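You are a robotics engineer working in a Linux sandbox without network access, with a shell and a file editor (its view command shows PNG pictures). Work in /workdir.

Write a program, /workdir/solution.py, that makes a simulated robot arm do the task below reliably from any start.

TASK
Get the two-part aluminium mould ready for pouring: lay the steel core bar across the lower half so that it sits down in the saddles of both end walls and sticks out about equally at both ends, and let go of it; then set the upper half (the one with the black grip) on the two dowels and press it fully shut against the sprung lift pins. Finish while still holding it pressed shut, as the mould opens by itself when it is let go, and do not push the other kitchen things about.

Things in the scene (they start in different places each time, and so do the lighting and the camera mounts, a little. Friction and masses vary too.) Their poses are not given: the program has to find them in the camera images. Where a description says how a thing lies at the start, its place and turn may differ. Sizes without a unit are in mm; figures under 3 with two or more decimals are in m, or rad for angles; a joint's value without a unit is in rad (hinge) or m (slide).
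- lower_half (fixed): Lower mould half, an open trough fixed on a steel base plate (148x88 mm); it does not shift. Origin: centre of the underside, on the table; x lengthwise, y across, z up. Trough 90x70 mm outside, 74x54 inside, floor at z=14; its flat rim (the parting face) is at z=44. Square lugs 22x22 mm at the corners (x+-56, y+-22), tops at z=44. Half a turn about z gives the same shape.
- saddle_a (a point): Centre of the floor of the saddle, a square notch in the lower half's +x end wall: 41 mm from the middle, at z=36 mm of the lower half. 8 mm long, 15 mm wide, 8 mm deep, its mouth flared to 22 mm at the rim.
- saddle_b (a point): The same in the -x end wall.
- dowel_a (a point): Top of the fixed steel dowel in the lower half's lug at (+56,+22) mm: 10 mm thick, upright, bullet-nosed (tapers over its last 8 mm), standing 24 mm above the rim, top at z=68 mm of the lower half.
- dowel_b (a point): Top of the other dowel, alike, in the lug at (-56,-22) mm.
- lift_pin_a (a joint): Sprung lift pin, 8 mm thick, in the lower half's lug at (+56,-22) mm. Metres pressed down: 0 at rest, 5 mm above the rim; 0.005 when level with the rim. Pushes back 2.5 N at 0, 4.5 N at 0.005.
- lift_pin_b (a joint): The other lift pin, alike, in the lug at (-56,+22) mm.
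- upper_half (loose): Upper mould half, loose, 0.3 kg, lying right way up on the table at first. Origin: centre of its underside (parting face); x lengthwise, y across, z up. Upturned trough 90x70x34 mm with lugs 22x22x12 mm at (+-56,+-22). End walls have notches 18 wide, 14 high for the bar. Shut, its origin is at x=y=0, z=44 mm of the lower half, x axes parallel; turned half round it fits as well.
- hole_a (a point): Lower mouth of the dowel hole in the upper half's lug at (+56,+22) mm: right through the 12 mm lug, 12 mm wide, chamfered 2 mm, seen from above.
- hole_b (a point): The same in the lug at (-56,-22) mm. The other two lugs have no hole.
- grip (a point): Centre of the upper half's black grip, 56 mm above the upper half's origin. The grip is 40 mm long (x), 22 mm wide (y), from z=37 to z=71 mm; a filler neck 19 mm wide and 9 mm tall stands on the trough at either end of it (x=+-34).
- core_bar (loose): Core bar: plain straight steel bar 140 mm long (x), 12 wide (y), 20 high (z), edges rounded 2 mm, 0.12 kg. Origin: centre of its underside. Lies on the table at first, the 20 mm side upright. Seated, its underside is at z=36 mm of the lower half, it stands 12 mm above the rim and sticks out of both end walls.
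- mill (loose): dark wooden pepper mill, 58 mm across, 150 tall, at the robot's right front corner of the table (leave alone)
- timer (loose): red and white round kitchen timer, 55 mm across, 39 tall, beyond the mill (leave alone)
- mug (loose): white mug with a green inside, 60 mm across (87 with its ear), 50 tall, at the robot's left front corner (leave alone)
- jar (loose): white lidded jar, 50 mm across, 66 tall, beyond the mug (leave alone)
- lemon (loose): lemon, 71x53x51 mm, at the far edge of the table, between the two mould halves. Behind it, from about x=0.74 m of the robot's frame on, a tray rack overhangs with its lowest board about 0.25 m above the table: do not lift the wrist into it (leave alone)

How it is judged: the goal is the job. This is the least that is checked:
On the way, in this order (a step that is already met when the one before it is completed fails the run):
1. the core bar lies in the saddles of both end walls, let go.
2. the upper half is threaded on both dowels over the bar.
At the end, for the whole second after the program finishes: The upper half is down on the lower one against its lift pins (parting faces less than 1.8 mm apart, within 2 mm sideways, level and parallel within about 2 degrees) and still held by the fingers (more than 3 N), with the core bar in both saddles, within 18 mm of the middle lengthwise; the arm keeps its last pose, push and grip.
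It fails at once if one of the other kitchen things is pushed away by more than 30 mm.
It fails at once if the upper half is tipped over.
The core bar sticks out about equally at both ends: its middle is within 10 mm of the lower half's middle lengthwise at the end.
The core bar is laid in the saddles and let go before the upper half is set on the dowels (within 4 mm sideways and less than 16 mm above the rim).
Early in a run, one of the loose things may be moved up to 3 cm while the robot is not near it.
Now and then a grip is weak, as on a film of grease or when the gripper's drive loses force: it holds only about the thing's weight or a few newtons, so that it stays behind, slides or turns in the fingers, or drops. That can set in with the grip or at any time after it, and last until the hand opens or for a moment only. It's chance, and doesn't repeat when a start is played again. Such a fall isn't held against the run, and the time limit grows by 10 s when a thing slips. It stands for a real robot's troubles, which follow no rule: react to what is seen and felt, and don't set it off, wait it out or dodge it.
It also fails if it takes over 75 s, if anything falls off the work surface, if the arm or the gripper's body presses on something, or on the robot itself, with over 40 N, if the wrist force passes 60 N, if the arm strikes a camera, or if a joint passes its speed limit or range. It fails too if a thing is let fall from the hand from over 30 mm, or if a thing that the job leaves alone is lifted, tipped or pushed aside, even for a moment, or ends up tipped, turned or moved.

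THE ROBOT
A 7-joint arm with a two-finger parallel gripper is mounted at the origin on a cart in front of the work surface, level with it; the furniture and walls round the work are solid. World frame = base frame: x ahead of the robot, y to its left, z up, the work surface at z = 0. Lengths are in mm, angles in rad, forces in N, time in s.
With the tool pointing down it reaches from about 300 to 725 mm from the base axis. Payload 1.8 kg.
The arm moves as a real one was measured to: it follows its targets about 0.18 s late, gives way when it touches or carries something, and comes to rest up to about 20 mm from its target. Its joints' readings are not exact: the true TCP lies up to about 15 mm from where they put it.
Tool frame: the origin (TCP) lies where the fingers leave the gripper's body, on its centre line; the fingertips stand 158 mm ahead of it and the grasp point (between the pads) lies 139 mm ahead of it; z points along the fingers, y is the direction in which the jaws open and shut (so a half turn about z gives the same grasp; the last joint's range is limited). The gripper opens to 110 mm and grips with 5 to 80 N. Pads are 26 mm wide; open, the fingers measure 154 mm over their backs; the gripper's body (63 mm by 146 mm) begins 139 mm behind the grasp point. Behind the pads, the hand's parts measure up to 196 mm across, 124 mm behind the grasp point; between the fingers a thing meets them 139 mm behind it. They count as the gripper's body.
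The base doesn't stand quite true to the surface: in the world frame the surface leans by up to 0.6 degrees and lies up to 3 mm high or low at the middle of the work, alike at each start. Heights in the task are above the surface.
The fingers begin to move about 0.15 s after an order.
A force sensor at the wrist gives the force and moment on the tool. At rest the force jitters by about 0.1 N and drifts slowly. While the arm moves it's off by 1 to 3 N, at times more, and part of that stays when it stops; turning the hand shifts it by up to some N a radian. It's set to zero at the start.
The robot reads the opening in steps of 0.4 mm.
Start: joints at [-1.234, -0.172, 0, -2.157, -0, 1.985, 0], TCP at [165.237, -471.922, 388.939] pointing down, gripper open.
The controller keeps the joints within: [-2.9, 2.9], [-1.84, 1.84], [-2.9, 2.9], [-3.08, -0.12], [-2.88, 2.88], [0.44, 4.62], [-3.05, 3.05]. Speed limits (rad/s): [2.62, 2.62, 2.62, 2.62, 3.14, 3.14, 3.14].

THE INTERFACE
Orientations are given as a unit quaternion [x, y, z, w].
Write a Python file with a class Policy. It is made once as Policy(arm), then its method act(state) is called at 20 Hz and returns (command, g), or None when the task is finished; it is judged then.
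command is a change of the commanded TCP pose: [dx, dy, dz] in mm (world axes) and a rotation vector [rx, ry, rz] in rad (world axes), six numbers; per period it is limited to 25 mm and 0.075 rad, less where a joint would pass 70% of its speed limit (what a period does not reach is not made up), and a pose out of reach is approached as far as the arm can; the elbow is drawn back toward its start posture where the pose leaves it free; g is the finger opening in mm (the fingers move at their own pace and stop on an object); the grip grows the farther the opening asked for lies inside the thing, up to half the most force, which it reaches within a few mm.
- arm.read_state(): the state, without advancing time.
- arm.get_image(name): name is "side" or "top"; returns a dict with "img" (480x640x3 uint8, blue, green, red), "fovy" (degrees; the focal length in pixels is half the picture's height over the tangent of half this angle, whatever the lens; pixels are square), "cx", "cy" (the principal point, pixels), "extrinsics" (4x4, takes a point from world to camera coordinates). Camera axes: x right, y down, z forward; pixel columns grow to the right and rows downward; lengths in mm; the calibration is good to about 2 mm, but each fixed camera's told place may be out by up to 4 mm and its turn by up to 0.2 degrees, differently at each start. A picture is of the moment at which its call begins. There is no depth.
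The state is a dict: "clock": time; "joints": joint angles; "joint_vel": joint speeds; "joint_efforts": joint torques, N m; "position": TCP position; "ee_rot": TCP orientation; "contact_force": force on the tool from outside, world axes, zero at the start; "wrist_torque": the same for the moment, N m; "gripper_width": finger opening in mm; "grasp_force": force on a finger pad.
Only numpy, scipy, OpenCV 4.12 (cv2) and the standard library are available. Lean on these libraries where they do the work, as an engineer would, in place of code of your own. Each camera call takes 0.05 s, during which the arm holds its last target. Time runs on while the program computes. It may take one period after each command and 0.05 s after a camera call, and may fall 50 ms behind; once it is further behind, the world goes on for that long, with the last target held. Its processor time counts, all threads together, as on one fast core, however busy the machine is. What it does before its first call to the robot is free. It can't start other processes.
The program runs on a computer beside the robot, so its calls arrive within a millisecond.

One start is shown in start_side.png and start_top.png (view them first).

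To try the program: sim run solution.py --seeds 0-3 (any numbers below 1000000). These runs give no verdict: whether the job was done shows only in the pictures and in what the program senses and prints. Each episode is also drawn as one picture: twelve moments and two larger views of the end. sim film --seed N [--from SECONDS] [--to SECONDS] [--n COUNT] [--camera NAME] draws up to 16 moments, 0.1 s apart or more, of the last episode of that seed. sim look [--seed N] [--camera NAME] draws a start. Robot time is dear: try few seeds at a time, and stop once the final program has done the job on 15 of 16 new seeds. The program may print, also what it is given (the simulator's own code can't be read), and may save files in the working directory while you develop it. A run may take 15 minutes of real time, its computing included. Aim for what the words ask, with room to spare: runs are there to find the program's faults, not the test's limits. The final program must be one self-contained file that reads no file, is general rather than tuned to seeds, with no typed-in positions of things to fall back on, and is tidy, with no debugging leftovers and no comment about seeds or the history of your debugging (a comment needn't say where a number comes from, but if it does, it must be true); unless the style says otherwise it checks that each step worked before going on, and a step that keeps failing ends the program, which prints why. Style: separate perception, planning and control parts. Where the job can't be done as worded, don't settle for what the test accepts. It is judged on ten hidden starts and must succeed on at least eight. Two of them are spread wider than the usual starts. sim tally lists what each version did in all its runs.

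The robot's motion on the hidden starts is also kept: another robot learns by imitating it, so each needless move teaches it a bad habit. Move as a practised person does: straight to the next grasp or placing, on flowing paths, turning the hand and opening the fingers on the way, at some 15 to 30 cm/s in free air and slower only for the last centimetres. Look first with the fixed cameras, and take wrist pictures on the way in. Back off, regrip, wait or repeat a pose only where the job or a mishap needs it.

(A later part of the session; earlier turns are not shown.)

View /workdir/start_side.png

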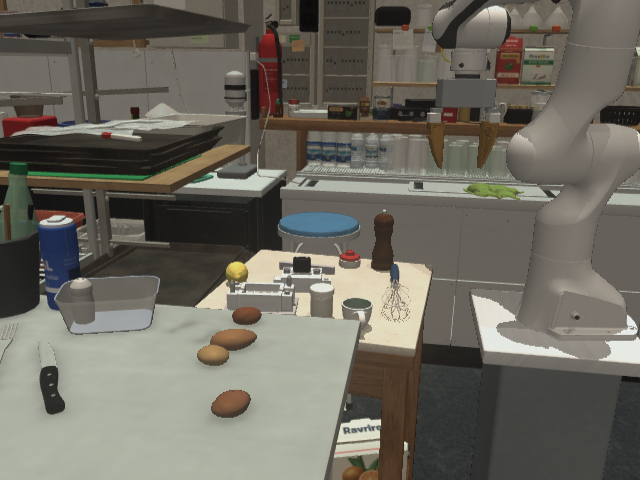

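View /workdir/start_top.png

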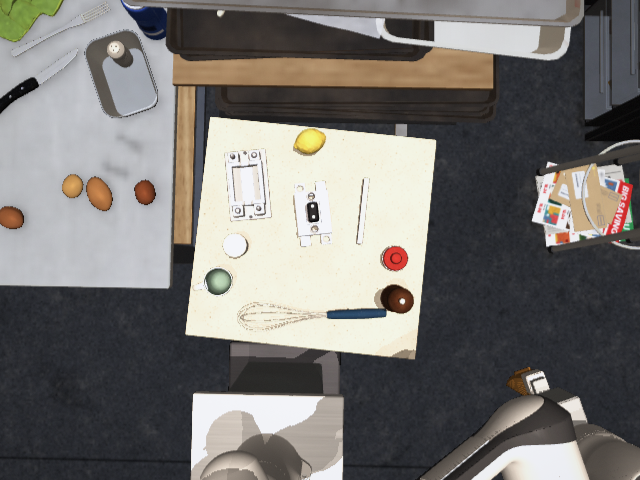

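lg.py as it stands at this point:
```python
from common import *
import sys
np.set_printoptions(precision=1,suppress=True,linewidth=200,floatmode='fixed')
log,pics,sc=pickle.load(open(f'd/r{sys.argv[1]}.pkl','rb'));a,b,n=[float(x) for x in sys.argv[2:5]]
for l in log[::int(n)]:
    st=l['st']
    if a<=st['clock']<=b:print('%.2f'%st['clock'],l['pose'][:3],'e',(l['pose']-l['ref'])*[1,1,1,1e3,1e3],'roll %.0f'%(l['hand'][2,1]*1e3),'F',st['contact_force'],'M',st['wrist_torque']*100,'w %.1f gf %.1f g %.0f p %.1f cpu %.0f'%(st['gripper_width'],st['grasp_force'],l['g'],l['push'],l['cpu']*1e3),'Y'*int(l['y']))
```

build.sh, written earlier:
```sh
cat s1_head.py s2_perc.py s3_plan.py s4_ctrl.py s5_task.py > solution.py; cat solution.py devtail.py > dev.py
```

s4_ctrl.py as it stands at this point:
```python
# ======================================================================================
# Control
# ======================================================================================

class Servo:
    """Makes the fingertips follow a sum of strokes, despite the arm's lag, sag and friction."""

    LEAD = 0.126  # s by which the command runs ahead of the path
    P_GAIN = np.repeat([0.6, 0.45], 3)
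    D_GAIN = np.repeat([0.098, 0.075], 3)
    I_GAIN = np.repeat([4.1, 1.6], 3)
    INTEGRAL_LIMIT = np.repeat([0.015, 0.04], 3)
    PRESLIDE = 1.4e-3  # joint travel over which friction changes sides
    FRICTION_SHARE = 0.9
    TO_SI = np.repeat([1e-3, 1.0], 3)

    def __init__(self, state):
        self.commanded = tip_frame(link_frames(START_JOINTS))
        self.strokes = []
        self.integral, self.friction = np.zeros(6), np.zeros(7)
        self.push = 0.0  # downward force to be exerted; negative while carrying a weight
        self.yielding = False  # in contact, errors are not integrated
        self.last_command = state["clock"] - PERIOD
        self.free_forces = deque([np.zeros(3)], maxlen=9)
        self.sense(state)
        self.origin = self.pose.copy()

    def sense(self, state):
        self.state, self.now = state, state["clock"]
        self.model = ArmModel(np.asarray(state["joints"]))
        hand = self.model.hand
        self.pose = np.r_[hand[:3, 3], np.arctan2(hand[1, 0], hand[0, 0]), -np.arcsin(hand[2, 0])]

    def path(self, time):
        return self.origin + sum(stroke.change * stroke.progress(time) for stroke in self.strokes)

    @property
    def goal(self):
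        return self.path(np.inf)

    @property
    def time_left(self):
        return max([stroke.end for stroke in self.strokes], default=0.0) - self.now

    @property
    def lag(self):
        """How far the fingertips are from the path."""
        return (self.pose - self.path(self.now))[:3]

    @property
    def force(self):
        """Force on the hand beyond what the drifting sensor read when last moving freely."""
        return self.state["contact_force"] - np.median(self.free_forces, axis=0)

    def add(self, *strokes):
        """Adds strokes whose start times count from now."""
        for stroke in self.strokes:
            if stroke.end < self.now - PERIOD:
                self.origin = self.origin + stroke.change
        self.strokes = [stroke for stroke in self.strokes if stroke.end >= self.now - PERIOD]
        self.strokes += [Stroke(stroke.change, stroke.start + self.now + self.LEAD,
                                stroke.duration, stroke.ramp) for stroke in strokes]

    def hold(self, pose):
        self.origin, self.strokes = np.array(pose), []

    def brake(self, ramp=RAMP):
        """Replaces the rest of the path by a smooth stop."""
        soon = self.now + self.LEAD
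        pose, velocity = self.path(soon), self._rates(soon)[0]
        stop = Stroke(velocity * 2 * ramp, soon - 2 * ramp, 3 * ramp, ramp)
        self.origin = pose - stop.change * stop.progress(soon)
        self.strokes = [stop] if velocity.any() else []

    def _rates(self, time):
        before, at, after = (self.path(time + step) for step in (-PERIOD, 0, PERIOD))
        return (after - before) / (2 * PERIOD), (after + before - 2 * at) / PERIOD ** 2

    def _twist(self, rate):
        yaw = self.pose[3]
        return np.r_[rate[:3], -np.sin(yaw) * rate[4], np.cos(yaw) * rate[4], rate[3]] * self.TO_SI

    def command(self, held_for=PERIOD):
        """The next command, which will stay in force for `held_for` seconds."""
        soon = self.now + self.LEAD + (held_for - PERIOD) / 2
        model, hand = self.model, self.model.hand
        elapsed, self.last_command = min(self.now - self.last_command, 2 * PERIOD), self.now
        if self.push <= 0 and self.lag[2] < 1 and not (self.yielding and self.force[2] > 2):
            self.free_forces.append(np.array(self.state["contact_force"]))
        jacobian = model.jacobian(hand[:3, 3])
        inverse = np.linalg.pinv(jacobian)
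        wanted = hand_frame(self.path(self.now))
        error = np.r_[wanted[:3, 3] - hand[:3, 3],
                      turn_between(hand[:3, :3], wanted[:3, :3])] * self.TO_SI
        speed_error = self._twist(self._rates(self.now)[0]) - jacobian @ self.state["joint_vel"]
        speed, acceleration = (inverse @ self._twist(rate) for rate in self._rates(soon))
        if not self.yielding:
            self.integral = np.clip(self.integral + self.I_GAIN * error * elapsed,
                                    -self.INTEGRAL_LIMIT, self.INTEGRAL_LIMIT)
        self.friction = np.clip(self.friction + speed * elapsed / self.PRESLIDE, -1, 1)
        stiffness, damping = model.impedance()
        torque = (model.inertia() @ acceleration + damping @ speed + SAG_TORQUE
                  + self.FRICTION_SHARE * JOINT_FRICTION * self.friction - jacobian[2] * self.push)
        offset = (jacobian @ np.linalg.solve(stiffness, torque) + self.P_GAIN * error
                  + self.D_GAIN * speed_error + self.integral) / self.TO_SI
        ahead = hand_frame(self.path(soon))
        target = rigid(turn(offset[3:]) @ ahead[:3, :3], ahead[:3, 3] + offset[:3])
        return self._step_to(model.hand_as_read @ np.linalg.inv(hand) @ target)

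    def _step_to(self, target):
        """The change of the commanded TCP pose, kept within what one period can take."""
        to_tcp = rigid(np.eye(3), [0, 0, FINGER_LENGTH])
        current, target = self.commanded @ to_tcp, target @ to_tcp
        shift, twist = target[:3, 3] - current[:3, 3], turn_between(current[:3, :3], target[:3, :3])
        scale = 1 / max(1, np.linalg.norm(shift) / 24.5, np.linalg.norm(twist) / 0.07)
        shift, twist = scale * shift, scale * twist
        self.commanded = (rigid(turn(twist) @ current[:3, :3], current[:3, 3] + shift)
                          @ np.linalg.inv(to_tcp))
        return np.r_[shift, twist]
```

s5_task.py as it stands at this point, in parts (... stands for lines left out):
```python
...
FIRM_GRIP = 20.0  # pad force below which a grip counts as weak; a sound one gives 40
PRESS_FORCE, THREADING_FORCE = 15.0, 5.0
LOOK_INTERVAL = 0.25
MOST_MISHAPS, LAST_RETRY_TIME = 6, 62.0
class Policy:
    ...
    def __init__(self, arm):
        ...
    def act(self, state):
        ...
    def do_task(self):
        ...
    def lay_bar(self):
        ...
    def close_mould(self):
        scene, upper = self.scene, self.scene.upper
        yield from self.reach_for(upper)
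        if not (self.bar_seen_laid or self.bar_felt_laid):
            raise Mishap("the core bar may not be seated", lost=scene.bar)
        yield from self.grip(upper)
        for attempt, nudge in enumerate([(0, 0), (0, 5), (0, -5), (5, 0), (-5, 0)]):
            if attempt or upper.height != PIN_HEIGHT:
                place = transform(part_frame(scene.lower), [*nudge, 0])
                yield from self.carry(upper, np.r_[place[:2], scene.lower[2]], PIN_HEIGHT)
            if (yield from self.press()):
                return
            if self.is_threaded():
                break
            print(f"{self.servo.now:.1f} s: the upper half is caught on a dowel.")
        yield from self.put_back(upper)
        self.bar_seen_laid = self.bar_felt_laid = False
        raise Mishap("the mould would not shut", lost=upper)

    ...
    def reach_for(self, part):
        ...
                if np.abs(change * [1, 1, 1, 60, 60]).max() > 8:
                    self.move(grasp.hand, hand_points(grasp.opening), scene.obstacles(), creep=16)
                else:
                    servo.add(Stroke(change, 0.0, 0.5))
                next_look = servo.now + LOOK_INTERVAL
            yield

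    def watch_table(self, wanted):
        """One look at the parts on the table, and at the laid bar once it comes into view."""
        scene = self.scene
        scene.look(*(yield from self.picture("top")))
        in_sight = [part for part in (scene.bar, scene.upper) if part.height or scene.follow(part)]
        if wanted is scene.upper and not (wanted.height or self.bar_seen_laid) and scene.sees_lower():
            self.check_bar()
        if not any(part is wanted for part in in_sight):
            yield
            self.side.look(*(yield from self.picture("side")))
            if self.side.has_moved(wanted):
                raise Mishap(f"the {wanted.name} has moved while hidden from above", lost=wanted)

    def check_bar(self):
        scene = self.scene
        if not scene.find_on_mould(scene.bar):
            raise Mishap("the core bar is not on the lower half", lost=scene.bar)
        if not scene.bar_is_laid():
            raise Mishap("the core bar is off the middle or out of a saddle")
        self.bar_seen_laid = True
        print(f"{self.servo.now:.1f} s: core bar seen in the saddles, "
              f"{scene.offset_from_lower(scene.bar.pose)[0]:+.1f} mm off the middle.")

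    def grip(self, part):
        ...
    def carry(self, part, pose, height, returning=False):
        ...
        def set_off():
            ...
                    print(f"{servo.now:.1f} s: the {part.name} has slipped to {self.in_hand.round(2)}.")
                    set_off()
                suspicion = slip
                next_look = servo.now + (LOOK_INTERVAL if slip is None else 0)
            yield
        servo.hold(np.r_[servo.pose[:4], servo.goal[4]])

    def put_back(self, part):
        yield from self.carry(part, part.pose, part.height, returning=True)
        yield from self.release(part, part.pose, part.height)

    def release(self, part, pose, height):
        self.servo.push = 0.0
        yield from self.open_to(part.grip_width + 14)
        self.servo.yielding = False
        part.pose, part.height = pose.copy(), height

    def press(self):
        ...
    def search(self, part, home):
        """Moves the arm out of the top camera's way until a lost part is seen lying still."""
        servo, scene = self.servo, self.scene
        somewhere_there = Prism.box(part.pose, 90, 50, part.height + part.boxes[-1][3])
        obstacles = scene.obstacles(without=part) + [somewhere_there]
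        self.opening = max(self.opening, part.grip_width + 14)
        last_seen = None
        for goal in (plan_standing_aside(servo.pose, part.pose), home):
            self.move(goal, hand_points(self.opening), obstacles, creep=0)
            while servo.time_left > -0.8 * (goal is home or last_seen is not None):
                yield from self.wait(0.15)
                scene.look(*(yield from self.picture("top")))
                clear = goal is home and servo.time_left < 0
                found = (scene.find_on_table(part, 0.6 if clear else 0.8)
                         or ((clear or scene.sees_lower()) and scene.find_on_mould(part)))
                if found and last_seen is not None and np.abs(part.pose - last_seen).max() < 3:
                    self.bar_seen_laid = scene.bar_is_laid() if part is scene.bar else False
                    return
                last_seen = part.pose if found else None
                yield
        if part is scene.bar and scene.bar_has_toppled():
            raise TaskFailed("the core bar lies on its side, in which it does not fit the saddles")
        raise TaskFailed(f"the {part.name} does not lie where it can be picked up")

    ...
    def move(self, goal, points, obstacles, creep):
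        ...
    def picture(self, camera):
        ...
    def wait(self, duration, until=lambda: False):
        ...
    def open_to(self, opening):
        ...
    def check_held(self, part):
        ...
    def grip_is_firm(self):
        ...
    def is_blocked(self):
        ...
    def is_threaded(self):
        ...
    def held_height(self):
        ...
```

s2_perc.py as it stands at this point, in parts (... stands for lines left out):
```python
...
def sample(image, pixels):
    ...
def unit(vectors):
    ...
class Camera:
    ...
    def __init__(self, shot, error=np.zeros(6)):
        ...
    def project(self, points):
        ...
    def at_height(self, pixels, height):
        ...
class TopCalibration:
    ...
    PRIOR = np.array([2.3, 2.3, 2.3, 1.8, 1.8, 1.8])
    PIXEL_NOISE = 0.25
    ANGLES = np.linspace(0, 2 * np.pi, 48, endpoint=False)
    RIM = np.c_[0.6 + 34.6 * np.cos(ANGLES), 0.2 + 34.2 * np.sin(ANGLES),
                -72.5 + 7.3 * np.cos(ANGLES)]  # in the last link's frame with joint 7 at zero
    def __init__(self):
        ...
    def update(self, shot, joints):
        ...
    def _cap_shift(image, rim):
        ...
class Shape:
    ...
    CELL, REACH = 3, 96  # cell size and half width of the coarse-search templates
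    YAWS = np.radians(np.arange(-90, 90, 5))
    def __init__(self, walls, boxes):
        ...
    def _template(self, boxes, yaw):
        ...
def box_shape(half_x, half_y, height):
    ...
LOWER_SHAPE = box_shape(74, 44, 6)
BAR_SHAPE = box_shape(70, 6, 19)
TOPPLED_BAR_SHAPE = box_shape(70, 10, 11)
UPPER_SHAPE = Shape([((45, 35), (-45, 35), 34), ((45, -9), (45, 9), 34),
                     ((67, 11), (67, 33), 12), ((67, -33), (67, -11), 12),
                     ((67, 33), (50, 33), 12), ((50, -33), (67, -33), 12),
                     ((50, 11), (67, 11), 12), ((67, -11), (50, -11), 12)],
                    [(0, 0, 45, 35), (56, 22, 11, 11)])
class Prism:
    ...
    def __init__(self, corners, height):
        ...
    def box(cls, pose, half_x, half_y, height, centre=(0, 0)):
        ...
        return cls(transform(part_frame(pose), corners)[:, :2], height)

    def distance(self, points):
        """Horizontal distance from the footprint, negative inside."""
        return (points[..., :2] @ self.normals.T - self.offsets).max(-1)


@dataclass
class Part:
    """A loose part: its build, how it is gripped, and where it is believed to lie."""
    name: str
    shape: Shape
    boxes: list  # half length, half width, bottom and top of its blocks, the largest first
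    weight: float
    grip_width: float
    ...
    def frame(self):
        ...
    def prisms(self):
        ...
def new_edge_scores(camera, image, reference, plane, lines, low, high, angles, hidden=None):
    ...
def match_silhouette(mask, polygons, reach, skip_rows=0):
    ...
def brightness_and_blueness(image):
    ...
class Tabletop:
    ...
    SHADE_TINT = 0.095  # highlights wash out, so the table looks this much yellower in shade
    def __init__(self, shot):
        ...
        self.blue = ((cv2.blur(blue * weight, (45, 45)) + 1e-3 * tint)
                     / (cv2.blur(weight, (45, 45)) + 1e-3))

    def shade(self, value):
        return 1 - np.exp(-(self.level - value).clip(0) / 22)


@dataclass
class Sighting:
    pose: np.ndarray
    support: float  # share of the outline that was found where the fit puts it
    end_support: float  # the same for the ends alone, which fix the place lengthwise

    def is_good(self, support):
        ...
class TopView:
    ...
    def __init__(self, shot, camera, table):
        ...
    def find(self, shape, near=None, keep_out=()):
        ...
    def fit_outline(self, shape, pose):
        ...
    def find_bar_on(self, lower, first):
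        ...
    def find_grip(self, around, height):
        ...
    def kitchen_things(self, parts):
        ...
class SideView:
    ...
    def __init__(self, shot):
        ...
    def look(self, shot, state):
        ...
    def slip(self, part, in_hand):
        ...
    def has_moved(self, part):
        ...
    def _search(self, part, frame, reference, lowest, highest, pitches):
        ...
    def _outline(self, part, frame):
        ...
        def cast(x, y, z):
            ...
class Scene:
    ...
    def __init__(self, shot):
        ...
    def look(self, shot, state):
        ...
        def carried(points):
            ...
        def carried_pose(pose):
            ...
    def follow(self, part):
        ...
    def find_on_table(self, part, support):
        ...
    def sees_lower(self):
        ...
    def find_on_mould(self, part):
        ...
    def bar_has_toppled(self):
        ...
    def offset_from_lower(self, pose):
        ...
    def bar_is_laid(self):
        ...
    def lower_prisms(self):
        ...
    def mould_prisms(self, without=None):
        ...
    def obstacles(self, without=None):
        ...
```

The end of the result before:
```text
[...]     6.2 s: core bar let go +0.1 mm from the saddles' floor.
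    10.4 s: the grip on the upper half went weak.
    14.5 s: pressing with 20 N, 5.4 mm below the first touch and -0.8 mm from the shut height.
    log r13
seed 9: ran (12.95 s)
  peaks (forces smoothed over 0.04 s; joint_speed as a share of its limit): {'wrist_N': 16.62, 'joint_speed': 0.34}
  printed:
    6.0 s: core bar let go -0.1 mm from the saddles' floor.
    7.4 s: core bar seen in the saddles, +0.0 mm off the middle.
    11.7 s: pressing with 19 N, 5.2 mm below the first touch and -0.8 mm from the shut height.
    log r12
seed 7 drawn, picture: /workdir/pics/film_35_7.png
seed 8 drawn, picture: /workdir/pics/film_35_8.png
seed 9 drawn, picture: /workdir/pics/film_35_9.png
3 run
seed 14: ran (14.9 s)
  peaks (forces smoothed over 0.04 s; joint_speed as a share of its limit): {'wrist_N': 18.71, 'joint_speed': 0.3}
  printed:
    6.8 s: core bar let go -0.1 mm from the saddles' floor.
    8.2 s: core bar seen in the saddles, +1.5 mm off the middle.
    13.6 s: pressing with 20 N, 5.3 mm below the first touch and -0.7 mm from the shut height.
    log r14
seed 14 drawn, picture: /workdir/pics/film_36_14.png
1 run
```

```bash
cd /workdir; python3 lg.py 13 5.4 15 2 | cut -c1-190; python3 lg.py 14 2.2 5.2 2
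```

View /workdir/pics/film_36_14.png

```text
5.45 [597.6  90.5  58.7] e [ 0.8 -2.6  0.3 -0.8 -0.1] roll -0 F [ 4.9 -0.1 -0.9] M [ 2.0  3.3 -5.9] w 9.8 gf 40.0 g 0 p -1.2 cpu 3 
5.55 [596.8  91.3  51.8] e [-0.1 -1.8 -0.0 -0.6  1.4] roll -1 F [ 4.2  0.0 -1.3] M [ 4.3  7.9 -3.8] w 9.8 gf 40.0 g 0 p -1.2 cpu 1 Y
5.65 [596.8  92.4  46.7] e [-0.0 -0.7 -0.3 -0.1  0.9] roll -1 F [ 4.0 -0.1 -1.1] M [ 9.5  7.1 -5.5] w 9.8 gf 40.0 g 0 p -1.2 cpu 2 Y
5.75 [597.2  92.5  42.7] e [ 0.3 -0.7 -0.2  0.2  0.6] roll -2 F [ 4.3 -0.0 -1.2] M [ 9.2  6.5 -4.5] w 9.8 gf 40.0 g 0 p -1.2 cpu 3 Y
5.85 [597.3  91.9  40.0] e [ 0.5 -1.2  0.5 -0.1  0.2] roll -3 F [ 4.6 -0.2  2.4] M [ 5.7  8.5 -5.5] w 9.8 gf 40.0 g 0 p -1.2 cpu 1 Y
5.95 [598.1  91.9  40.0] e [ 0.1 -0.0 -0.1  0.4 -2.3] roll -4 F [ 3.9 -0.1  3.3] M [ 9.7 35.7 -5.1] w 9.8 gf 40.0 g 26 p 0.0 cpu 1 Y
6.05 [598.1  91.7  40.0] e [ 0.2 -0.2 -0.1  1.1 -2.7] roll -6 F [3.5 0.6 5.1] M [41.4 38.1 -4.9] w 9.8 gf 40.0 g 26 p 0.0 cpu 3 Y
6.15 [598.1  90.5  39.5] e [ 0.1 -1.3 -0.6  0.2 -2.6] roll -8 F [ 4.6 -0.2 -0.1] M [ 9.0 12.8 -4.9] w 23.1 gf 0.0 g 26 p 0.0 cpu 11 
6.25 [598.2  88.9  39.1] e [ 0.2 -3.0 -1.0 -1.3 -2.5] roll -11 F [ 4.5 -0.3  0.2] M [ 4.3  6.4 -4.2] w 25.7 gf 0.0 g 26 p 0.0 cpu 2 
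6.35 [598.1  88.8  39.0] e [ 0.2 -3.1 -1.3 -1.1 -2.6] roll -12 F [ 4.9  0.3 -0.1] M [ 4.3  4.7 -4.3] w 26.1 gf 0.0 g 26 p 0.0 cpu 2 
6.50 [597.6  92.9  43.8] e [-0.3  1.0 -1.8 -6.4 -0.7] roll -2 F [ 4.6 -0.2 -1.0] M [13.2 10.6 -4.2] w 26.1 gf 0.0 g 26 p 0.0 cpu 18 
6.60 [597.9  94.2  53.7] e [-0.1  2.4 -0.0 -0.3  2.9] roll 4 F [ 4.9  0.8 -0.0] M [15.6  9.2 -4.5] w 26.1 gf 0.0 g 26 p 0.0 cpu 2 
6.70 [599.9  90.4  64.9] e [ 2.0  0.6  1.1 -0.9 -1.0] roll 4 F [ 5.4  1.5 -0.1] M [20.8 -0.1 -3.1] w 26.1 gf 0.0 g 26 p 0.0 cpu 3 
6.85 [599.0  71.6  76.8] e [ 1.4 -2.0  0.4 -1.6  0.9] roll 1 F [3.5 0.6 1.0] M [18.8  5.8 -5.4] w 26.1 gf 0.0 g 46 p 0.0 cpu 3 
6.95 [598.0  52.1  80.4] e [ 0.8 -0.9  0.2  1.0  0.4] roll 1 F [4.1 1.4 1.9] M [16.5  7.8 -4.6] w 26.1 gf 0.0 g 46 p 0.0 cpu 1 
7.10 [596.3  16.0  82.0] e [-0.6  0.9  1.0  0.7  1.6] roll 2 F [4.0 2.1 0.2] M [18.2  9.2 -5.7] w 42.0 gf 0.0 g 46 p 0.0 cpu 17 
7.20 [595.9 -11.6  82.4] e [-0.9 -1.1  1.4  1.3  1.4] roll 2 F [ 3.2 -0.4  0.7] M [-2.5  5.8 -4.5] w 45.4 gf 0.0 g 46 p 0.0 cpu 1 
7.30 [595.0 -36.9  82.4] e [-1.6 -0.8  1.4  0.1  0.9] roll 2 F [ 5.0 -0.6 -0.9] M [ 2.2  3.7 -5.3] w 46.1 gf 0.0 g 46 p 0.0 cpu 3 
7.45 [594.0 -73.5  82.9] e [-2.2  0.9  1.9 -0.8 -1.6] roll 2 F [ 2.6 -0.2 -0.1] M [ 3.2 10.9 -6.3] w 46.1 gf 0.0 g 46 p 0.0 cpu 3 
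7.55 [596.0 -98.5  82.7] e [-0.0  1.5  1.7  1.1 -4.4] roll 2 F [ 4.2 -0.3  1.0] M [ 4.4  2.8 -3.3] w 46.1 gf 0.0 g 46 p 0.0 cpu 3 
7.70 [ 596.0 -132.4   80.3] e [ 0.3  1.7 -0.7  1.1 -0.4] roll 1 F [ 3.4 -0.9 -0.2] M [-8.4  6.3 -4.7] w 46.1 gf 0.0 g 46 p 0.0 cpu 24 
7.85 [ 596.3 -152.1   77.8] e [ 0.7  0.1 -2.3  1.1 -1.2] roll 0 F [ 3.4 -1.4  0.5] M [-10.8   5.0  -5.3] w 46.1 gf 0.0 g 46 p 0.0 cpu 24 
7.95 [ 595.5 -154.8   74.6] e [-0.1  0.3 -2.0  0.2  2.7] roll -0 F [ 3.0 -1.0  0.3] M [ 3.0  9.1 -5.8] w 46.1 gf 0.0 g 46 p 0.0 cpu 2 
8.05 [ 595.7 -155.0   69.9] e [ 0.1  0.2 -0.7  0.3  2.8] roll -0 F [ 3.6 -0.2  0.3] M [ 6.6  5.4 -2.5] w 46.1 gf 0.0 g 46 p 0.0 cpu 1 
8.15 [ 596.3 -155.5   64.0] e [ 0.7 -0.2  0.2  0.0  0.7] roll -0 F [ 3.3 -1.0  0.5] M [ 4.5  1.8 -6.2] w 46.1 gf 0.0 g 46 p 0.0 cpu 3 
8.25 [ 595.3 -155.4   57.7] e [-0.3 -0.0 -0.0 -0.1  2.6] roll -1 F [ 3.1 -0.5 -0.3] M [ 7.0  8.5 -5.6] w 46.1 gf 0.0 g 46 p 0.0 cpu 2 
8.35 [ 595.2 -155.5   52.7] e [-0.3 -0.1 -0.3 -0.1  2.4] roll -1 F [ 3.7 -0.1 -0.2] M [ 7.4  6.7 -3.9] w 46.1 gf 0.0 g 46 p 0.0 cpu 1 
8.45 [ 595.5 -155.7   48.7] e [-0.0 -0.3 -0.2 -0.1  1.8] roll -1 F [ 3.3 -0.1  0.1] M [ 5.8  3.5 -4.0] w 46.1 gf 0.0 g 46 p 0.0 cpu 1 
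8.55 [ 595.5 -155.8   45.1] e [-0.1 -0.4  0.1 -0.2  2.0] roll -1 F [ 3.5 -0.2  0.2] M [ 6.8  5.2 -5.6] w 46.1 gf 0.0 g 46 p 0.0 cpu 3 
8.65 [ 595.5 -155.8   42.6] e [-0.1 -0.4  0.3 -0.3  1.5] roll -1 F [ 3.5 -0.2 -0.0] M [ 7.0  5.5 -4.1] w 46.1 gf 0.0 g 0 p 0.0 cpu 1 
8.75 [ 595.4 -155.7   41.4] e [-0.1 -0.3  0.3 -0.1  1.6] roll -1 F [3.4 0.0 0.1] M [ 6.8  5.3 -4.6] w 46.1 gf 0.0 g 0 p 0.0 cpu 3 
8.85 [ 595.5 -155.3   41.1] e [-0.1  0.1  0.1  0.3  1.6] roll -1 F [ 2.8 -0.8  0.5] M [-44.5  32.2  -8.7] w 20.4 gf 36.7 g 0 p 0.0 cpu 1 
8.95 [ 595.6 -155.1   41.1] e [-0.0  0.3  0.1  0.2  1.5] roll -0 F [3.3 0.1 0.4] M [ 8.5 12.5 -1.8] w 20.0 gf 40.0 g 0 p -2.9 cpu 2 
9.05 [ 595.7 -155.2   41.1] e [ 0.1  0.2  0.1 -0.0  1.3] roll -0 F [ 3.5  0.0 -0.1] M [ 9.7 10.5 -6.0] w 20.4 gf 22.1 g 0 p -2.9 cpu 5 
9.15 [ 596.3 -155.3   42.6] e [ 0.7  0.1  1.8 -0.2 -0.9] roll 0 F [ 3.5 -0.6 -1.6] M [ 1.1 15.6 -4.0] w 21.5 gf 7.9 g 0 p -2.9 cpu 2 Y
9.25 [ 597.0 -155.5   48.9] e [ 1.4 -0.1  0.8 -0.4 -3.0] roll 1 F [ 2.5  0.3 -1.3] M [-6.7 12.9 -5.6] w 21.5 gf 7.7 g 0 p -2.9 cpu 2 Y
9.35 [ 597.7 -155.5   56.6] e [ 2.1 -0.1  2.3 -0.4 -3.0] roll 2 F [ 3.5 -0.3  0.4] M [-4.7 15.2 -4.9] w 21.2 gf 7.7 g 0 p -2.9 cpu 2 
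9.45 [ 598.6 -155.7   59.7] e [ 3.0 -0.3  2.7 -0.4 -6.1] roll 2 F [ 2.9 -0.4  0.4] M [-1.3 12.4 -4.8] w 20.8 gf 7.7 g 0 p -2.9 cpu 3 
9.55 [ 598.2 -155.7   58.8] e [ 2.7 -0.3  3.3 -0.5 -4.8] roll 2 F [2.9 0.5 1.1] M [16.5  0.7 -4.4] w 20.8 gf 7.7 g 0 p -2.9 cpu 1 
9.65 [ 598.0 -155.6   54.9] e [ 2.5 -0.2  4.2 -0.4 -5.8] roll 2 F [ 3.5 -0.5  1.5] M [14.7 -0.9 -3.1] w 21.2 gf 7.7 g 0 p -2.9 cpu 3 Y
9.75 [ 596.8 -155.1   48.4] e [ 1.3  0.2  3.2 -0.4 -6.7] roll 3 F [4.2 0.0 1.1] M [14.8 -3.1 -3.6] w 21.5 gf 7.7 g 0 p -2.9 cpu 3 Y
9.85 [ 595.1 -154.5   42.8] e [-0.3  0.9  1.8 -0.5 -3.3] roll 3 F [ 3.5 -0.0  0.0] M [10.5  9.4 -3.6] w 21.5 gf 7.7 g 0 p -2.9 cpu 2 Y
9.95 [ 595.3 -154.5   40.6] e [-0.1  0.8  1.8 -0.7 -3.1] roll 3 F [3.6 0.1 0.7] M [11.8  9.7 -5.3] w 21.5 gf 7.7 g 0 p -2.9 cpu 3 Y
10.05 [ 595.4 -154.5   40.2] e [-0.1  0.8  2.1 -0.9 -3.2] roll 4 F [ 3.3 -0.2  0.5] M [ 6.7 11.3 -3.1] w 21.5 gf 7.7 g 0 p -2.9 cpu 2 Y
10.15 [ 595.4 -154.5   40.2] e [-0.1  0.8  2.1 -1.0 -3.1] roll 4 F [ 3.3 -0.3  0.8] M [ 5.3  8.9 -3.3] w 21.5 gf 7.7 g 0 p -2.9 cpu 3 Y
10.25 [ 595.4 -154.5   40.2] e [ 0.0  0.0  0.0  0.0 -3.1] roll 4 F [ 3.3 -0.3  0.8] M [ 2.3  8.5 -3.1] w 21.5 gf 7.7 g 36 p 0.0 cpu 1 Y
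10.35 [ 595.3 -154.5   40.1] e [-0.0  0.0 -0.0 -0.1 -3.0] roll 4 F [ 3.6 -0.5  1.0] M [-3.2  2.4 -2.7] w 21.5 gf 7.7 g 36 p 0.0 cpu 2 Y
10.45 [ 594.7 -154.2   39.4] e [-0.6  0.3 -0.8  0.1 -1.5] roll 4 F [ 3.4 -0.4  0.2] M [ 6.5  8.8 -5.3] w 29.1 gf 0.0 g 46 p 0.0 cpu 4 
10.55 [ 593.7 -153.3   37.9] e [-1.7  1.2 -2.3  0.9  1.4] roll 4 F [ 3.2 -0.2 -0.3] M [ 8.9 10.7 -4.3] w 35.2 gf 0.0 g 46 p 0.0 cpu 2 
10.65 [ 593.5 -153.0   37.4] e [-1.8  1.6 -2.8  1.3  2.2] roll 5 F [ 3.4 -0.1  0.4] M [ 8.4  8.0 -5.4] w 41.6 gf 0.0 g 46 p 0.0 cpu 3 
10.75 [ 593.4 -153.4   37.4] e [-2.0  1.4 -3.0  0.4  2.2] roll 5 F [ 3.9 -0.3  0.3] M [ 7.2  6.0 -6.1] w 45.4 gf 0.0 g 46 p 0.0 cpu 2 
10.85 [ 593.7 -154.0   37.7] e [-1.8  1.1 -3.1 -1.0  1.5] roll 5 F [ 3.2 -0.4 -0.2] M [ 7.3 10.2 -3.9] w 46.1 gf 0.0 g 0 p 0.0 cpu 1 
10.95 [ 595.4 -154.5   39.0] e [-0.2  0.8 -2.0 -1.5 -1.6] roll 5 F [ 3.2 -0.3  0.1] M [ 5.3  6.9 -2.4] w 46.1 gf 0.0 g 0 p 0.0 cpu 1 
11.05 [ 596.8 -154.8   40.5] e [ 1.3  0.6 -0.5 -1.4 -3.4] roll 5 F [ 4.0 -0.1 -0.1] M [20.3 -2.9 -0.0] w 20.4 gf 36.9 g 0 p 0.0 cpu 2 
11.15 [ 596.5 -154.8   40.5] e [ 0.9  0.6 -0.5 -1.6 -2.2] roll 5 F [ 3.6  0.2 -0.5] M [11.3 -0.9 -5.3] w 19.7 gf 40.0 g 0 p -2.9 cpu 3 
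11.25 [ 596.7 -154.9   40.8] e [ 1.1  0.5 -0.3 -1.6 -2.3] roll 5 F [ 3.4 -0.0 -3.1] M [ 6.3  5.8 -5.9] w 19.7 gf 40.0 g 0 p -2.9 cpu 2 
11.35 [ 596.7 -154.8   42.7] e [ 1.1  0.5  0.3 -1.6  0.6] roll 5 F [ 3.7 -0.7 -4.0] M [ 6.1  6.7 -5.4] w 19.7 gf 40.0 g 0 p -2.9 cpu 3 
11.45 [ 597.2 -154.8   49.3] e [ 1.6  0.5  1.1 -1.5  1.4] roll 6 F [ 3.5 -0.2 -4.2] M [ 3.6  4.9 -3.3] w 19.7 gf 40.0 g 0 p -2.9 cpu 3 
11.55 [ 597.4 -155.1   60.9] e [1.8 0.3 1.4 0.7 0.7] roll 4 F [ 4.1 -0.4 -3.5] M [ 3.6  1.5 -4.3] w 19.7 gf 40.0 g 0 p -2.9 cpu 1 
11.65 [ 596.0 -154.0   76.3] e [ 0.4 -0.7  1.0  5.4  2.2] roll -2 F [ 3.9 -2.1 -3.5] M [-22.8   8.8  -5.2] w 19.7 gf 40.0 g 0 p -2.9 cpu 3 
11.80 [ 595.7 -136.2  100.2] e [0.1 1.2 0.5 4.4 2.6] roll -2 F [ 3.5 -2.7 -0.9] M [-13.5   6.6  -5.1] w 19.7 gf 40.0 g 0 p -2.9 cpu 2 
11.90 [ 596.2 -115.3  111.8] e [0.6 1.6 0.6 3.4 0.6] roll -2 F [ 3.5 -1.3 -0.6] M [-2.9 -0.7 -4.0] w 19.7 gf 40.0 g 0 p -2.9 cpu 1 
12.05 [594.5 -79.5 118.2] e [-1.2 -0.3  0.0  2.2  1.0] roll -4 F [ 4.9 -1.5 -3.2] M [-1.2  9.3 -5.3] w 19.7 gf 40.0 g 0 p -2.9 cpu 45 
12.15 [593.3 -53.5 118.4] e [-2.4  0.2 -0.1  1.1  3.5] roll -5 F [ 2.3  1.8 -2.4] M [17.1  9.4 -4.1] w 19.7 gf 40.0 g 0 p -2.9 cpu 2 
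12.25 [593.4 -28.8 118.4] e [-2.3 -0.6 -0.1  0.9  3.8] roll -6 F [ 3.7 -0.8 -1.8] M [ 8.7  6.9 -4.9] w 19.7 gf 40.0 g 0 p -2.9 cpu 2 
12.40 [594.4   9.8 118.5] e [-1.4 -0.3 -0.0  1.7  2.2] roll -5 F [ 5.1 -1.0 -2.6] M [12.1 -0.3 -4.1] w 19.7 gf 40.0 g 0 p -2.9 cpu 2 
12.50 [593.6  35.1 118.6] e [-2.3 -0.5  0.1  0.0  1.9] roll -5 F [ 4.9  0.2 -2.5] M [17.0  5.7 -4.4] w 19.7 gf 40.0 g 0 p -2.9 cpu 1 
12.65 [593.8  67.7 119.5] e [-2.2 -2.2  1.0  0.1 -1.1] roll -2 F [ 3.1  1.1 -2.3] M [28.2 17.4 -3.9] w 19.7 gf 40.0 g 0 p -2.9 cpu 46 
12.75 [597.1  82.9 119.6] e [ 1.2 -1.4  1.2 -0.7 -4.6] roll 0 F [ 5.1  1.9 -1.8] M [37.9 -0.2 -5.4] w 19.7 gf 40.0 g 0 p -2.9 cpu 3 
12.85 [597.8  89.9 117.1] e [ 1.8 -0.7 -0.0 -0.4 -2.2] roll 0 F [ 5.3  0.8 -2.1] M [25.5 -3.8 -4.9] w 19.7 gf 40.0 g 0 p -2.9 cpu 4 
13.00 [596.7  91.8 111.5] e [ 0.8  0.3 -1.1  0.3  2.5] roll -0 F [ 4.9 -0.0 -3.2] M [ 7.6  6.0 -6.0] w 19.7 gf 40.0 g 0 p -2.9 cpu 4 
13.10 [597.2  92.0 108.6] e [ 1.2  0.5 -0.4  0.3  0.9] roll 0 F [ 4.7  0.4 -2.8] M [ 7.4  2.1 -5.2] w 19.7 gf 40.0 g 0 p -2.9 cpu 2 
13.25 [596.2  91.4 103.4] e [ 0.2 -0.1  0.1 -0.1  1.4] roll -0 F [ 4.5  0.2 -2.8] M [ 6.5  8.7 -4.8] w 19.7 gf 40.0 g 0 p -2.9 cpu 52 
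13.35 [595.9  91.1  99.3] e [-0.0 -0.4  0.0 -0.1  0.9] roll -0 F [ 4.5 -0.1 -2.9] M [ 7.2  7.8 -4.5] w 19.7 gf 40.0 g 0 p -2.9 cpu 2 Y
13.45 [596.0  91.2  95.4] e [ 0.1 -0.4  0.1 -0.1  0.7] roll -0 F [ 4.4  0.1 -2.3] M [ 5.8  7.0 -5.4] w 19.7 gf 40.0 g 0 p -2.9 cpu 1 Y
13.55 [596.1  91.1  91.5] e [ 0.2 -0.4  0.2 -0.2  0.5] roll -1 F [ 5.1 -0.3 -2.7] M [ 8.7  6.2 -4.3] w 19.7 gf 40.0 g 0 p -2.9 cpu 2 Y
13.65 [596.5  90.9  89.0] e [ 0.5 -0.7  0.9 -0.4 -0.4] roll -1 F [3.9 0.6 1.5] M [14.8 35.2 -4.4] w 19.7 gf 40.0 g 0 p -2.9 cpu 1 Y
13.75 [596.9  91.0  89.3] e [ 0.1  0.1  0.1  0.2 -1.9] roll -2 F [3.3 0.4 2.3] M [ 6.5 39.9 -7.5] w 19.7 gf 40.0 g 0 p 0.1 cpu 1 Y
13.85 [596.9  90.9  89.2] e [ 0.1  0.0  0.1  0.4 -2.1] roll -2 F [3.7 1.3 2.3] M [39.7 34.7 -6.9] w 19.7 gf 40.0 g 0 p 3.1 cpu 1 Y
13.95 [596.9  90.9  89.1] e [ 0.1 -0.0  0.0  0.7 -2.1] roll -3 F [3.8 1.6 2.3] M [47.7 32.6 -8.1] w 19.7 gf 40.0 g 0 p 6.1 cpu 2 Y
14.05 [596.5  90.8  88.2] e [-0.3 -0.1  0.0  1.0 -0.9] roll -4 F [4.7 1.8 3.0] M [ 52.5 -13.2  -9.0] w 19.7 gf 40.0 g 0 p 9.1 cpu 1 Y
14.15 [596.4  90.8  86.1] e [-0.4 -0.1  0.0  1.1  0.3] roll -5 F [4.7 1.4 4.6] M [ 67.6 -19.6  -8.4] w 19.7 gf 40.0 g 0 p 12.1 cpu 2 Y
14.25 [596.3  90.4  83.9] e [-0.5 -0.5  0.0  0.8  1.8] roll -6 F [ 2.2  3.2 13.1] M [138.8  78.0  -1.7] w 19.7 gf 40.0 g 0 p 15.0 cpu 1 Y
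14.35 [596.2  90.5  83.8] e [-0.6 -0.4  0.0  0.9  1.9] roll -6 F [ 2.7  1.3 15.0] M [60.4 54.4 -6.3] w 19.7 gf 40.0 g 0 p 15.0 cpu 1 Y
14.45 [596.1  90.4  83.7] e [-0.7 -0.5  0.0  1.2  1.9] roll -7 F [ 2.9  1.3 17.1] M [65.5 53.9 -6.5] w 19.7 gf 40.0 g 0 p 15.0 cpu 1 Y
2.20 [ 407.5 -105.2  172.9] e [-1.0 -2.5 -0.8 12.1 -0.8] roll -1 F [0.5 0.3 0.2] M [ 6.8 11.3  1.5] w 20.0 gf 0.0 g 20 p 0.0 cpu 3 
2.35 [430.4 -71.5 146.3] e [ 1.4 -1.0 -0.4 -2.3 -6.1] roll 4 F [ 0.6 -0.2  0.7] M [  2.6 -10.4   0.9] w 20.0 gf 0.0 g 20 p 0.0 cpu 2 
2.45 [440.4 -48.8 127.3] e [-2.2  0.4 -1.4 -6.7 -0.5] roll 2 F [-1.0  0.8 -1.9] M [17.4  8.4 -0.9] w 20.0 gf 0.0 g 20 p 0.0 cpu 1 
2.60 [460.8 -20.7 104.0] e [-2.2 -3.8  2.3 -2.7  0.6] roll -10 F [0.4 1.1 1.5] M [ 8.0 12.6 -2.2] w 20.0 gf 0.0 g 20 p 0.0 cpu 23 
2.75 [482.4   8.1  79.0] e [ 2.8 -1.1  4.2 -7.5 -3.5] roll -1 F [2.8 0.8 1.4] M [ 27.2 -10.9   0.7] w 20.0 gf 0.0 g 20 p 0.0 cpu 33 
2.85 [485.0  17.2  57.1] e [-0.5 -1.2  0.4 -5.9  4.1] roll -2 F [ 0.2  1.4 -0.8] M [17.2 12.9 -0.9] w 20.0 gf 0.0 g 20 p 0.0 cpu 2 
2.95 [487.4  22.6  38.6] e [-0.0  1.2 -1.3 -6.8  2.9] roll 3 F [-0.7  1.1 -1.2] M [16.5 10.9 -1.5] w 20.0 gf 0.0 g 20 p 0.0 cpu 3 
3.05 [489.2  24.2  25.6] e [ 1.7  2.5 -1.1 -4.1  0.9] roll 4 F [-0.3  0.4 -1.7] M [13.1  3.5  0.2] w 20.0 gf 0.0 g 20 p 0.0 cpu 3 
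3.15 [488.3  23.3  17.0] e [ 0.7  1.6 -1.2 -4.0  4.4] roll 5 F [ 0.9  0.9 -0.7] M [ 8.1 10.3 -2.7] w 20.0 gf 0.0 g 20 p 0.0 cpu 2 
3.25 [488.5  21.6  11.9] e [ 0.9 -0.2 -1.5 -3.5  2.8] roll 5 F [ 0.5  0.2 -0.6] M [-0.3  8.2 -0.2] w 20.0 gf 0.0 g 20 p 0.0 cpu 1 
3.35 [488.4  21.6   8.6] e [ 0.7 -0.2 -1.4 -3.2  3.2] roll 5 F [ 0.4 -0.3 -0.2] M [1.0 5.4 0.5] w 20.0 gf 0.0 g 20 p 0.0 cpu 3 
3.45 [488.0  22.7   6.4] e [ 0.4  0.9 -0.7 -1.8  3.8] roll 5 F [ 0.5  0.4 -0.1] M [7.5 7.8 1.4] w 20.0 gf 0.0 g 20 p 0.0 cpu 3 
3.55 [488.2  22.6   5.3] e [ 0.6  0.8  0.0 -1.1  1.9] roll 4 F [ 0.6  0.3 -0.2] M [ 8.7  5.1 -1.1] w 20.0 gf 0.0 g 0 p 0.0 cpu 1 
3.65 [487.9  21.6   4.7] e [ 0.3 -0.2  0.1 -1.9  2.1] roll 2 F [ 0.1  0.3 -0.5] M [ 3.7  7.0 -0.4] w 20.0 gf 0.0 g 0 p 0.0 cpu 1 
3.75 [487.9  21.2   4.3] e [ 0.3 -0.6 -0.2 -1.3  1.8] roll -0 F [-1.2  0.0  6.0] M [ 9.6 67.7 -2.7] w 9.8 gf 40.0 g 0 p 0.0 cpu 1 
3.85 [488.0  21.2   4.4] e [ 0.4 -0.6 -0.1 -0.6  1.4] roll -2 F [-1.0  0.0  4.7] M [ 5.5 55.4 -4.5] w 9.8 gf 40.0 g 0 p -1.2 cpu 3 
3.95 [488.1  21.1   4.5] e [ 0.5 -0.7 -0.1  0.4  1.1] roll -3 F [ 0.3  0.4 -0.0] M [14.7 10.3 -1.0] w 9.8 gf 40.0 g 0 p -1.2 cpu 1 
4.05 [488.3  22.1   5.5] e [ 0.7  0.3 -0.4 -3.3  0.3] roll -1 F [ 0.9  0.1 -2.6] M [ 6.5  7.5 -1.5] w 9.8 gf 40.0 g 0 p -1.2 cpu 2 
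4.15 [487.7  23.0  11.2] e [ 0.1  1.2 -0.5 -0.2  1.4] roll 4 F [-0.2  0.3 -3.0] M [13.0 11.7 -0.6] w 9.8 gf 40.0 g 0 p -1.2 cpu 2 
4.25 [487.1  20.9  22.9] e [-0.5 -0.8 -0.2  0.7  1.7] roll 1 F [-0.7  0.4 -2.5] M [ 1.5 15.0 -0.2] w 9.8 gf 40.0 g 0 p -1.2 cpu 5 
4.35 [487.3  20.2  39.2] e [-0.3 -1.6  0.2 -1.9  1.8] roll -0 F [ 0.9  0.8 -3.1] M [-0.2 14.9 -0.8] w 9.8 gf 40.0 g 0 p -1.2 cpu 1 
4.50 [488.4  21.0  63.7] e [ 0.7 -0.3  0.3  1.1 -0.1] roll 1 F [0.4 2.3 0.0] M [30.2 11.8 -0.4] w 9.8 gf 40.0 g 0 p -1.2 cpu 44 
4.60 [488.8  15.1  74.8] e [ 0.5 -1.4 -0.1  0.1 -0.8] roll 0 F [0.2 1.7 0.1] M [22.9 13.1 -2.1] w 9.8 gf 40.0 g 0 p -1.2 cpu 1 
4.70 [490.2   2.9  80.6] e [ 0.0 -1.1 -0.2  2.1 -1.2] roll 1 F [-0.2  1.2 -1.3] M [23.4 16.6  0.0] w 9.8 gf 40.0 g 0 p -1.2 cpu 1 
4.85 [495.1 -26.8  83.9] e [ 0.2  1.6  1.5  7.5 -3.8] roll 4 F [ 0.1  0.7 -1.4] M [ 5.4 12.3 -3.3] w 9.8 gf 40.0 g 0 p -1.2 cpu 3 
4.95 [498.9 -50.4  84.3] e [ 0.3  3.3  1.9  4.0 -5.8] roll 4 F [ 0.4  1.1 -2.1] M [12.3 11.1 -0.5] w 9.8 gf 40.0 g 0 p -1.2 cpu 2 
5.10 [503.6 -89.8  82.9] e [-0.5  1.7  0.6  6.0 -4.1] roll 4 F [ 2.1  0.2 -1.3] M [10.1 16.7 -2.0] w 9.8 gf 40.0 g 0 p -1.2 cpu 33 
5.20 [ 507.8 -117.0   82.4] e [ 0.0 -0.3  0.1  2.5 -4.4] roll 5 F [ 0.2 -1.1 -1.2] M [-9.2  9.7 -4.1] w 9.8 gf 40.0 g 0 p -1.2 cpu 3
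```

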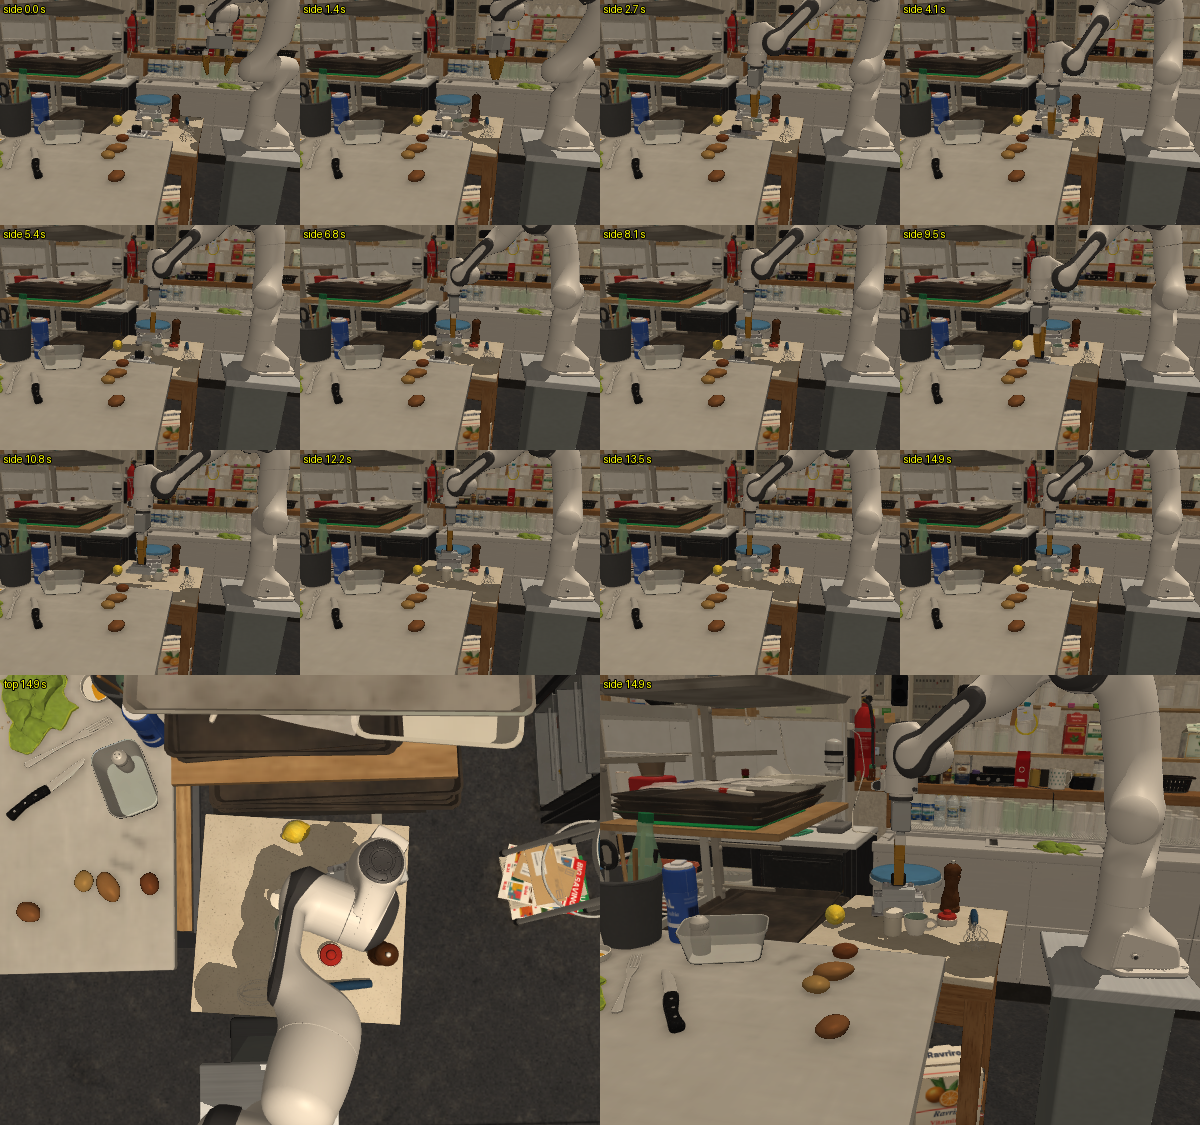

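```bash
cd /workdir; python3 - <<'E'
s=open('s4_ctrl.py').read()
s=s.replace('''        soon = self.now + self.LEAD
        pose, velocity''','''        soon = self.now + self.LEAD
        if self.time_left < self.LEAD + ramp:
            return
        pose, velocity''').replace("""        self.origin = pose - stop.change * stop.progress(soon)
        self.strokes = [stop] if velocity.any() else []
""","""        self.origin, self.strokes = pose - stop.change * stop.progress(soon), [stop]
""")
open('s4_ctrl.py','w').write(s)
s=open('s5_task.py').read()
s=s.replace('''    def put_back(self, part):
''','''    def put_back(self, part):
        self.servo.brake(0.2)
''').replace("part.grip_width + 14","part.grip_width + 16")
s=s.replace('''        if not (self.bar_seen_laid or self.bar_felt_laid):
''','''        if not (self.bar_seen_laid or upper.height):
            yield from self.watch_table(None)
        if not (self.bar_seen_laid or self.bar_felt_laid):
''')
a=s.index("    def watch_table");b=s.index("    def check_bar")
s=s[:a]+'''    def watch_table(self, wanted):
        """One look at the parts on the table, and at the laid bar once it comes into view."""
        scene = self.scene
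        scene.look(*(yield from self.picture("top")))
        hidden = [part for part in (scene.bar, scene.upper) if not (part.height or scene.follow(part))]
        if scene.bar_is_laid() and not (self.bar_seen_laid or scene.upper.height) and scene.sees_lower():
            self.check_bar()
        if wanted in hidden:
            yield
            self.side.look(*(yield from self.picture("side")))
            if self.side.has_moved(wanted):
                raise Mishap(f"the {wanted.name} has moved while hidden from above", lost=wanted)

'''+s[b:]
open('s5_task.py','w').write(s)
s=open('s2_perc.py').read().replace("@dataclass\nclass Part:","@dataclass(eq=False)\nclass Part:")
open('s2_perc.py','w').write(s)
E
cat > faulttail.py <<'E'

_Q=Policy
class Policy(_Q):
    t0=None; done=False
    def act(s, st):
        r=_Q.act(s,st)
        if r is None or s.scene is None: return r
        sv,sc=s.servo,s.scene; k,part,arg=FAULT; p=getattr(sc,part)
        if k=='loose' and sv.push==-p.weight or (k=='loose' and s.t0):
            z,dist,g,T=arg
            if s.t0 is None and s.held_height()>z and np.linalg.norm(sv.pose[:2]-sc.lower[:2])<dist: s.t0=sv.now; print('inject',sv.now,sv.pose)
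            if s.t0 and sv.now<s.t0+T-.01: r=(r[0],g)
            elif s.t0 and st['gripper_width']>p.grip_width-5 and sv.now<s.t0+T+.2 : pass
        if k=='belief' and not s.done:
            if part=='lower':
                if sv.push==-sc.bar.weight and arg[0]=='bar' or arg[0]=='upper' and s.opening==0 and sc.bar.height:
                    pass
        return r
    def carry(s,part,pose,height,returning=False):
        k,name,arg=FAULT
        if k=='aim' and part is getattr(s.scene,name) and not s.done:
            pose=pose+arg; s.done=True; print('inject aim')
        return _Q.carry(s,part,pose,height,returning)
    def reach_for(s,part):
        k,name,arg=FAULT
        if k=='blind' and part is getattr(s.scene,name) and not s.done:
            s.done=True; part.pose=part.pose+arg; f=s.scene.follow; s.scene.follow=lambda p:True; print('inject blind')
            try: yield from _Q.reach_for(s,part)
            finally: s.scene.follow=f
        else: yield from _Q.reach_for(s,part)
E
cat > fault.sh <<'E'
# name seed fault
(cat dev.py; echo "FAULT=$3"; cat faulttail.py) > f_$1.py; echo "### $1 $3"; sim run f_$1.py --seeds $2 | grep -v "^1 run"
E
sh build.sh
sh fault.sh a 0 "('loose','upper',(40,999,22.2,.1))"; sh fault.sh b 0 "('blind','bar',np.array([8,20,0]))"; sh fault.sh c 0 "('aim','upper',np.array([0,8,0]))"; sh fault.sh d 0 "('aim','bar',np.array([0,9,0]))"
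```

```text
### a ('loose','upper',(40,999,22.2,.1))
seed 0: ran (13.35 s)
  peaks (forces smoothed over 0.04 s; joint_speed as a share of its limit): {'wrist_N': 18.66, 'joint_speed': 0.28}
  printed:
    5.8 s: core bar let go +0.0 mm from the saddles' floor.
    8.4 s: core bar seen in the saddles, +4.5 mm off the middle.
    inject 9.35 [ 583.72 -171.18   85.      0.13   -0.  ]
    12.1 s: pressing with 20 N, 4.8 mm below the first touch and +1.0 mm from the shut height.
    log r15
seed 0 drawn, picture: /workdir/pics/film_37_0.png
### b ('blind','bar',np.array([8,20,0]))
seed 0: ran (17.4 s, 0.05 s of it while the program computed)
  peaks (forces smoothed over 0.04 s; joint_speed as a share of its limit): {'wrist_N': 18.37, 'joint_speed': 0.28}
  printed:
    inject blind
    2.9 s: the fingers met something on the way to the core bar.
    9.8 s: core bar let go +0.1 mm from the saddles' floor.
    12.4 s: core bar seen in the saddles, +1.5 mm off the middle.
    16.1 s: pressing with 20 N, 5.2 mm below the first touch and -0.7 mm from the shut height.
    log r16
seed 0 drawn, picture: /workdir/pics/film_38_0.png
### c ('aim','upper',np.array([0,8,0]))
seed 0: ran (17.4 s)
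  peaks (forces smoothed over 0.04 s; joint_speed as a share of its limit): {'wrist_N': 16.41, 'joint_speed': 0.28}
  printed:
    5.8 s: core bar let go +0.0 mm from the saddles' floor.
    8.4 s: core bar seen in the saddles, +4.5 mm off the middle.
    inject aim
    12.0 s: the upper half is caught on a dowel.
    13.7 s: the upper half is caught on a dowel.
    16.1 s: pressing with 19 N, 5.2 mm below the first touch and -0.6 mm from the shut height.
    log r17
seed 0 drawn, picture: /workdir/pics/film_39_0.png
### d ('aim','bar',np.array([0,9,0]))
seed 0: stopped at 32.30 s: the program stopped with an error, or used up its computing time (32.3 s)
  peaks (forces smoothed over 0.04 s; joint_speed as a share of its limit): {'wrist_N': 18.18, 'joint_speed': 0.28}
  printed:
    Traceback (most recent call last):
      File "/workdir/f_d.py", line 1288, in act
        r=_Q.act(s,st)
      File "/workdir/f_d.py", line 1280, in act
        pickle.dump((s._log,s._a.pics,sc and dict(lower=sc.lower,upper=sc.upper.pose,bar=sc.bar.pose,err=sc.calibration.error)),open('d/r%d.pkl'%k,'wb'))
        ~~~~~~~~~~~^^^^^^^^^^^^^^^^^^^^^^^^^^^^^^^^^^^^^^^^^^^^^^^^^^^^^^^^^^^^^^^^^^^^^^^^^^^^^^^^^^^^^^^^^^^^^^^^^^^^^^^^^^^^^^^^^^^^^^^^^^^^^^^^^^^^^^
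    OSError: [Errno 27] File too large
    inject aim
    5.7 s: core bar let go +7.8 mm from the saddles' floor.
    8.3 s: the core bar is off the middle or out of a saddle.
    11.8 s: the fingers shut to 0 mm at the core bar.
    17.2 s: the fingers shut to 0 mm at the core bar.
    22.7 s: the fingers shut to 0 mm at the core bar.
    27.8 s: the fingers shut to 5 mm at the core bar.
    31.8 s: the fingers shut to 5 mm at the core bar.
    Giving up at 32.3 s: too many mishaps, the last being that the fingers shut to 5 mm at the core bar.
    log r18
seed 0 drawn, picture: /workdir/pics/film_40_0.png
```

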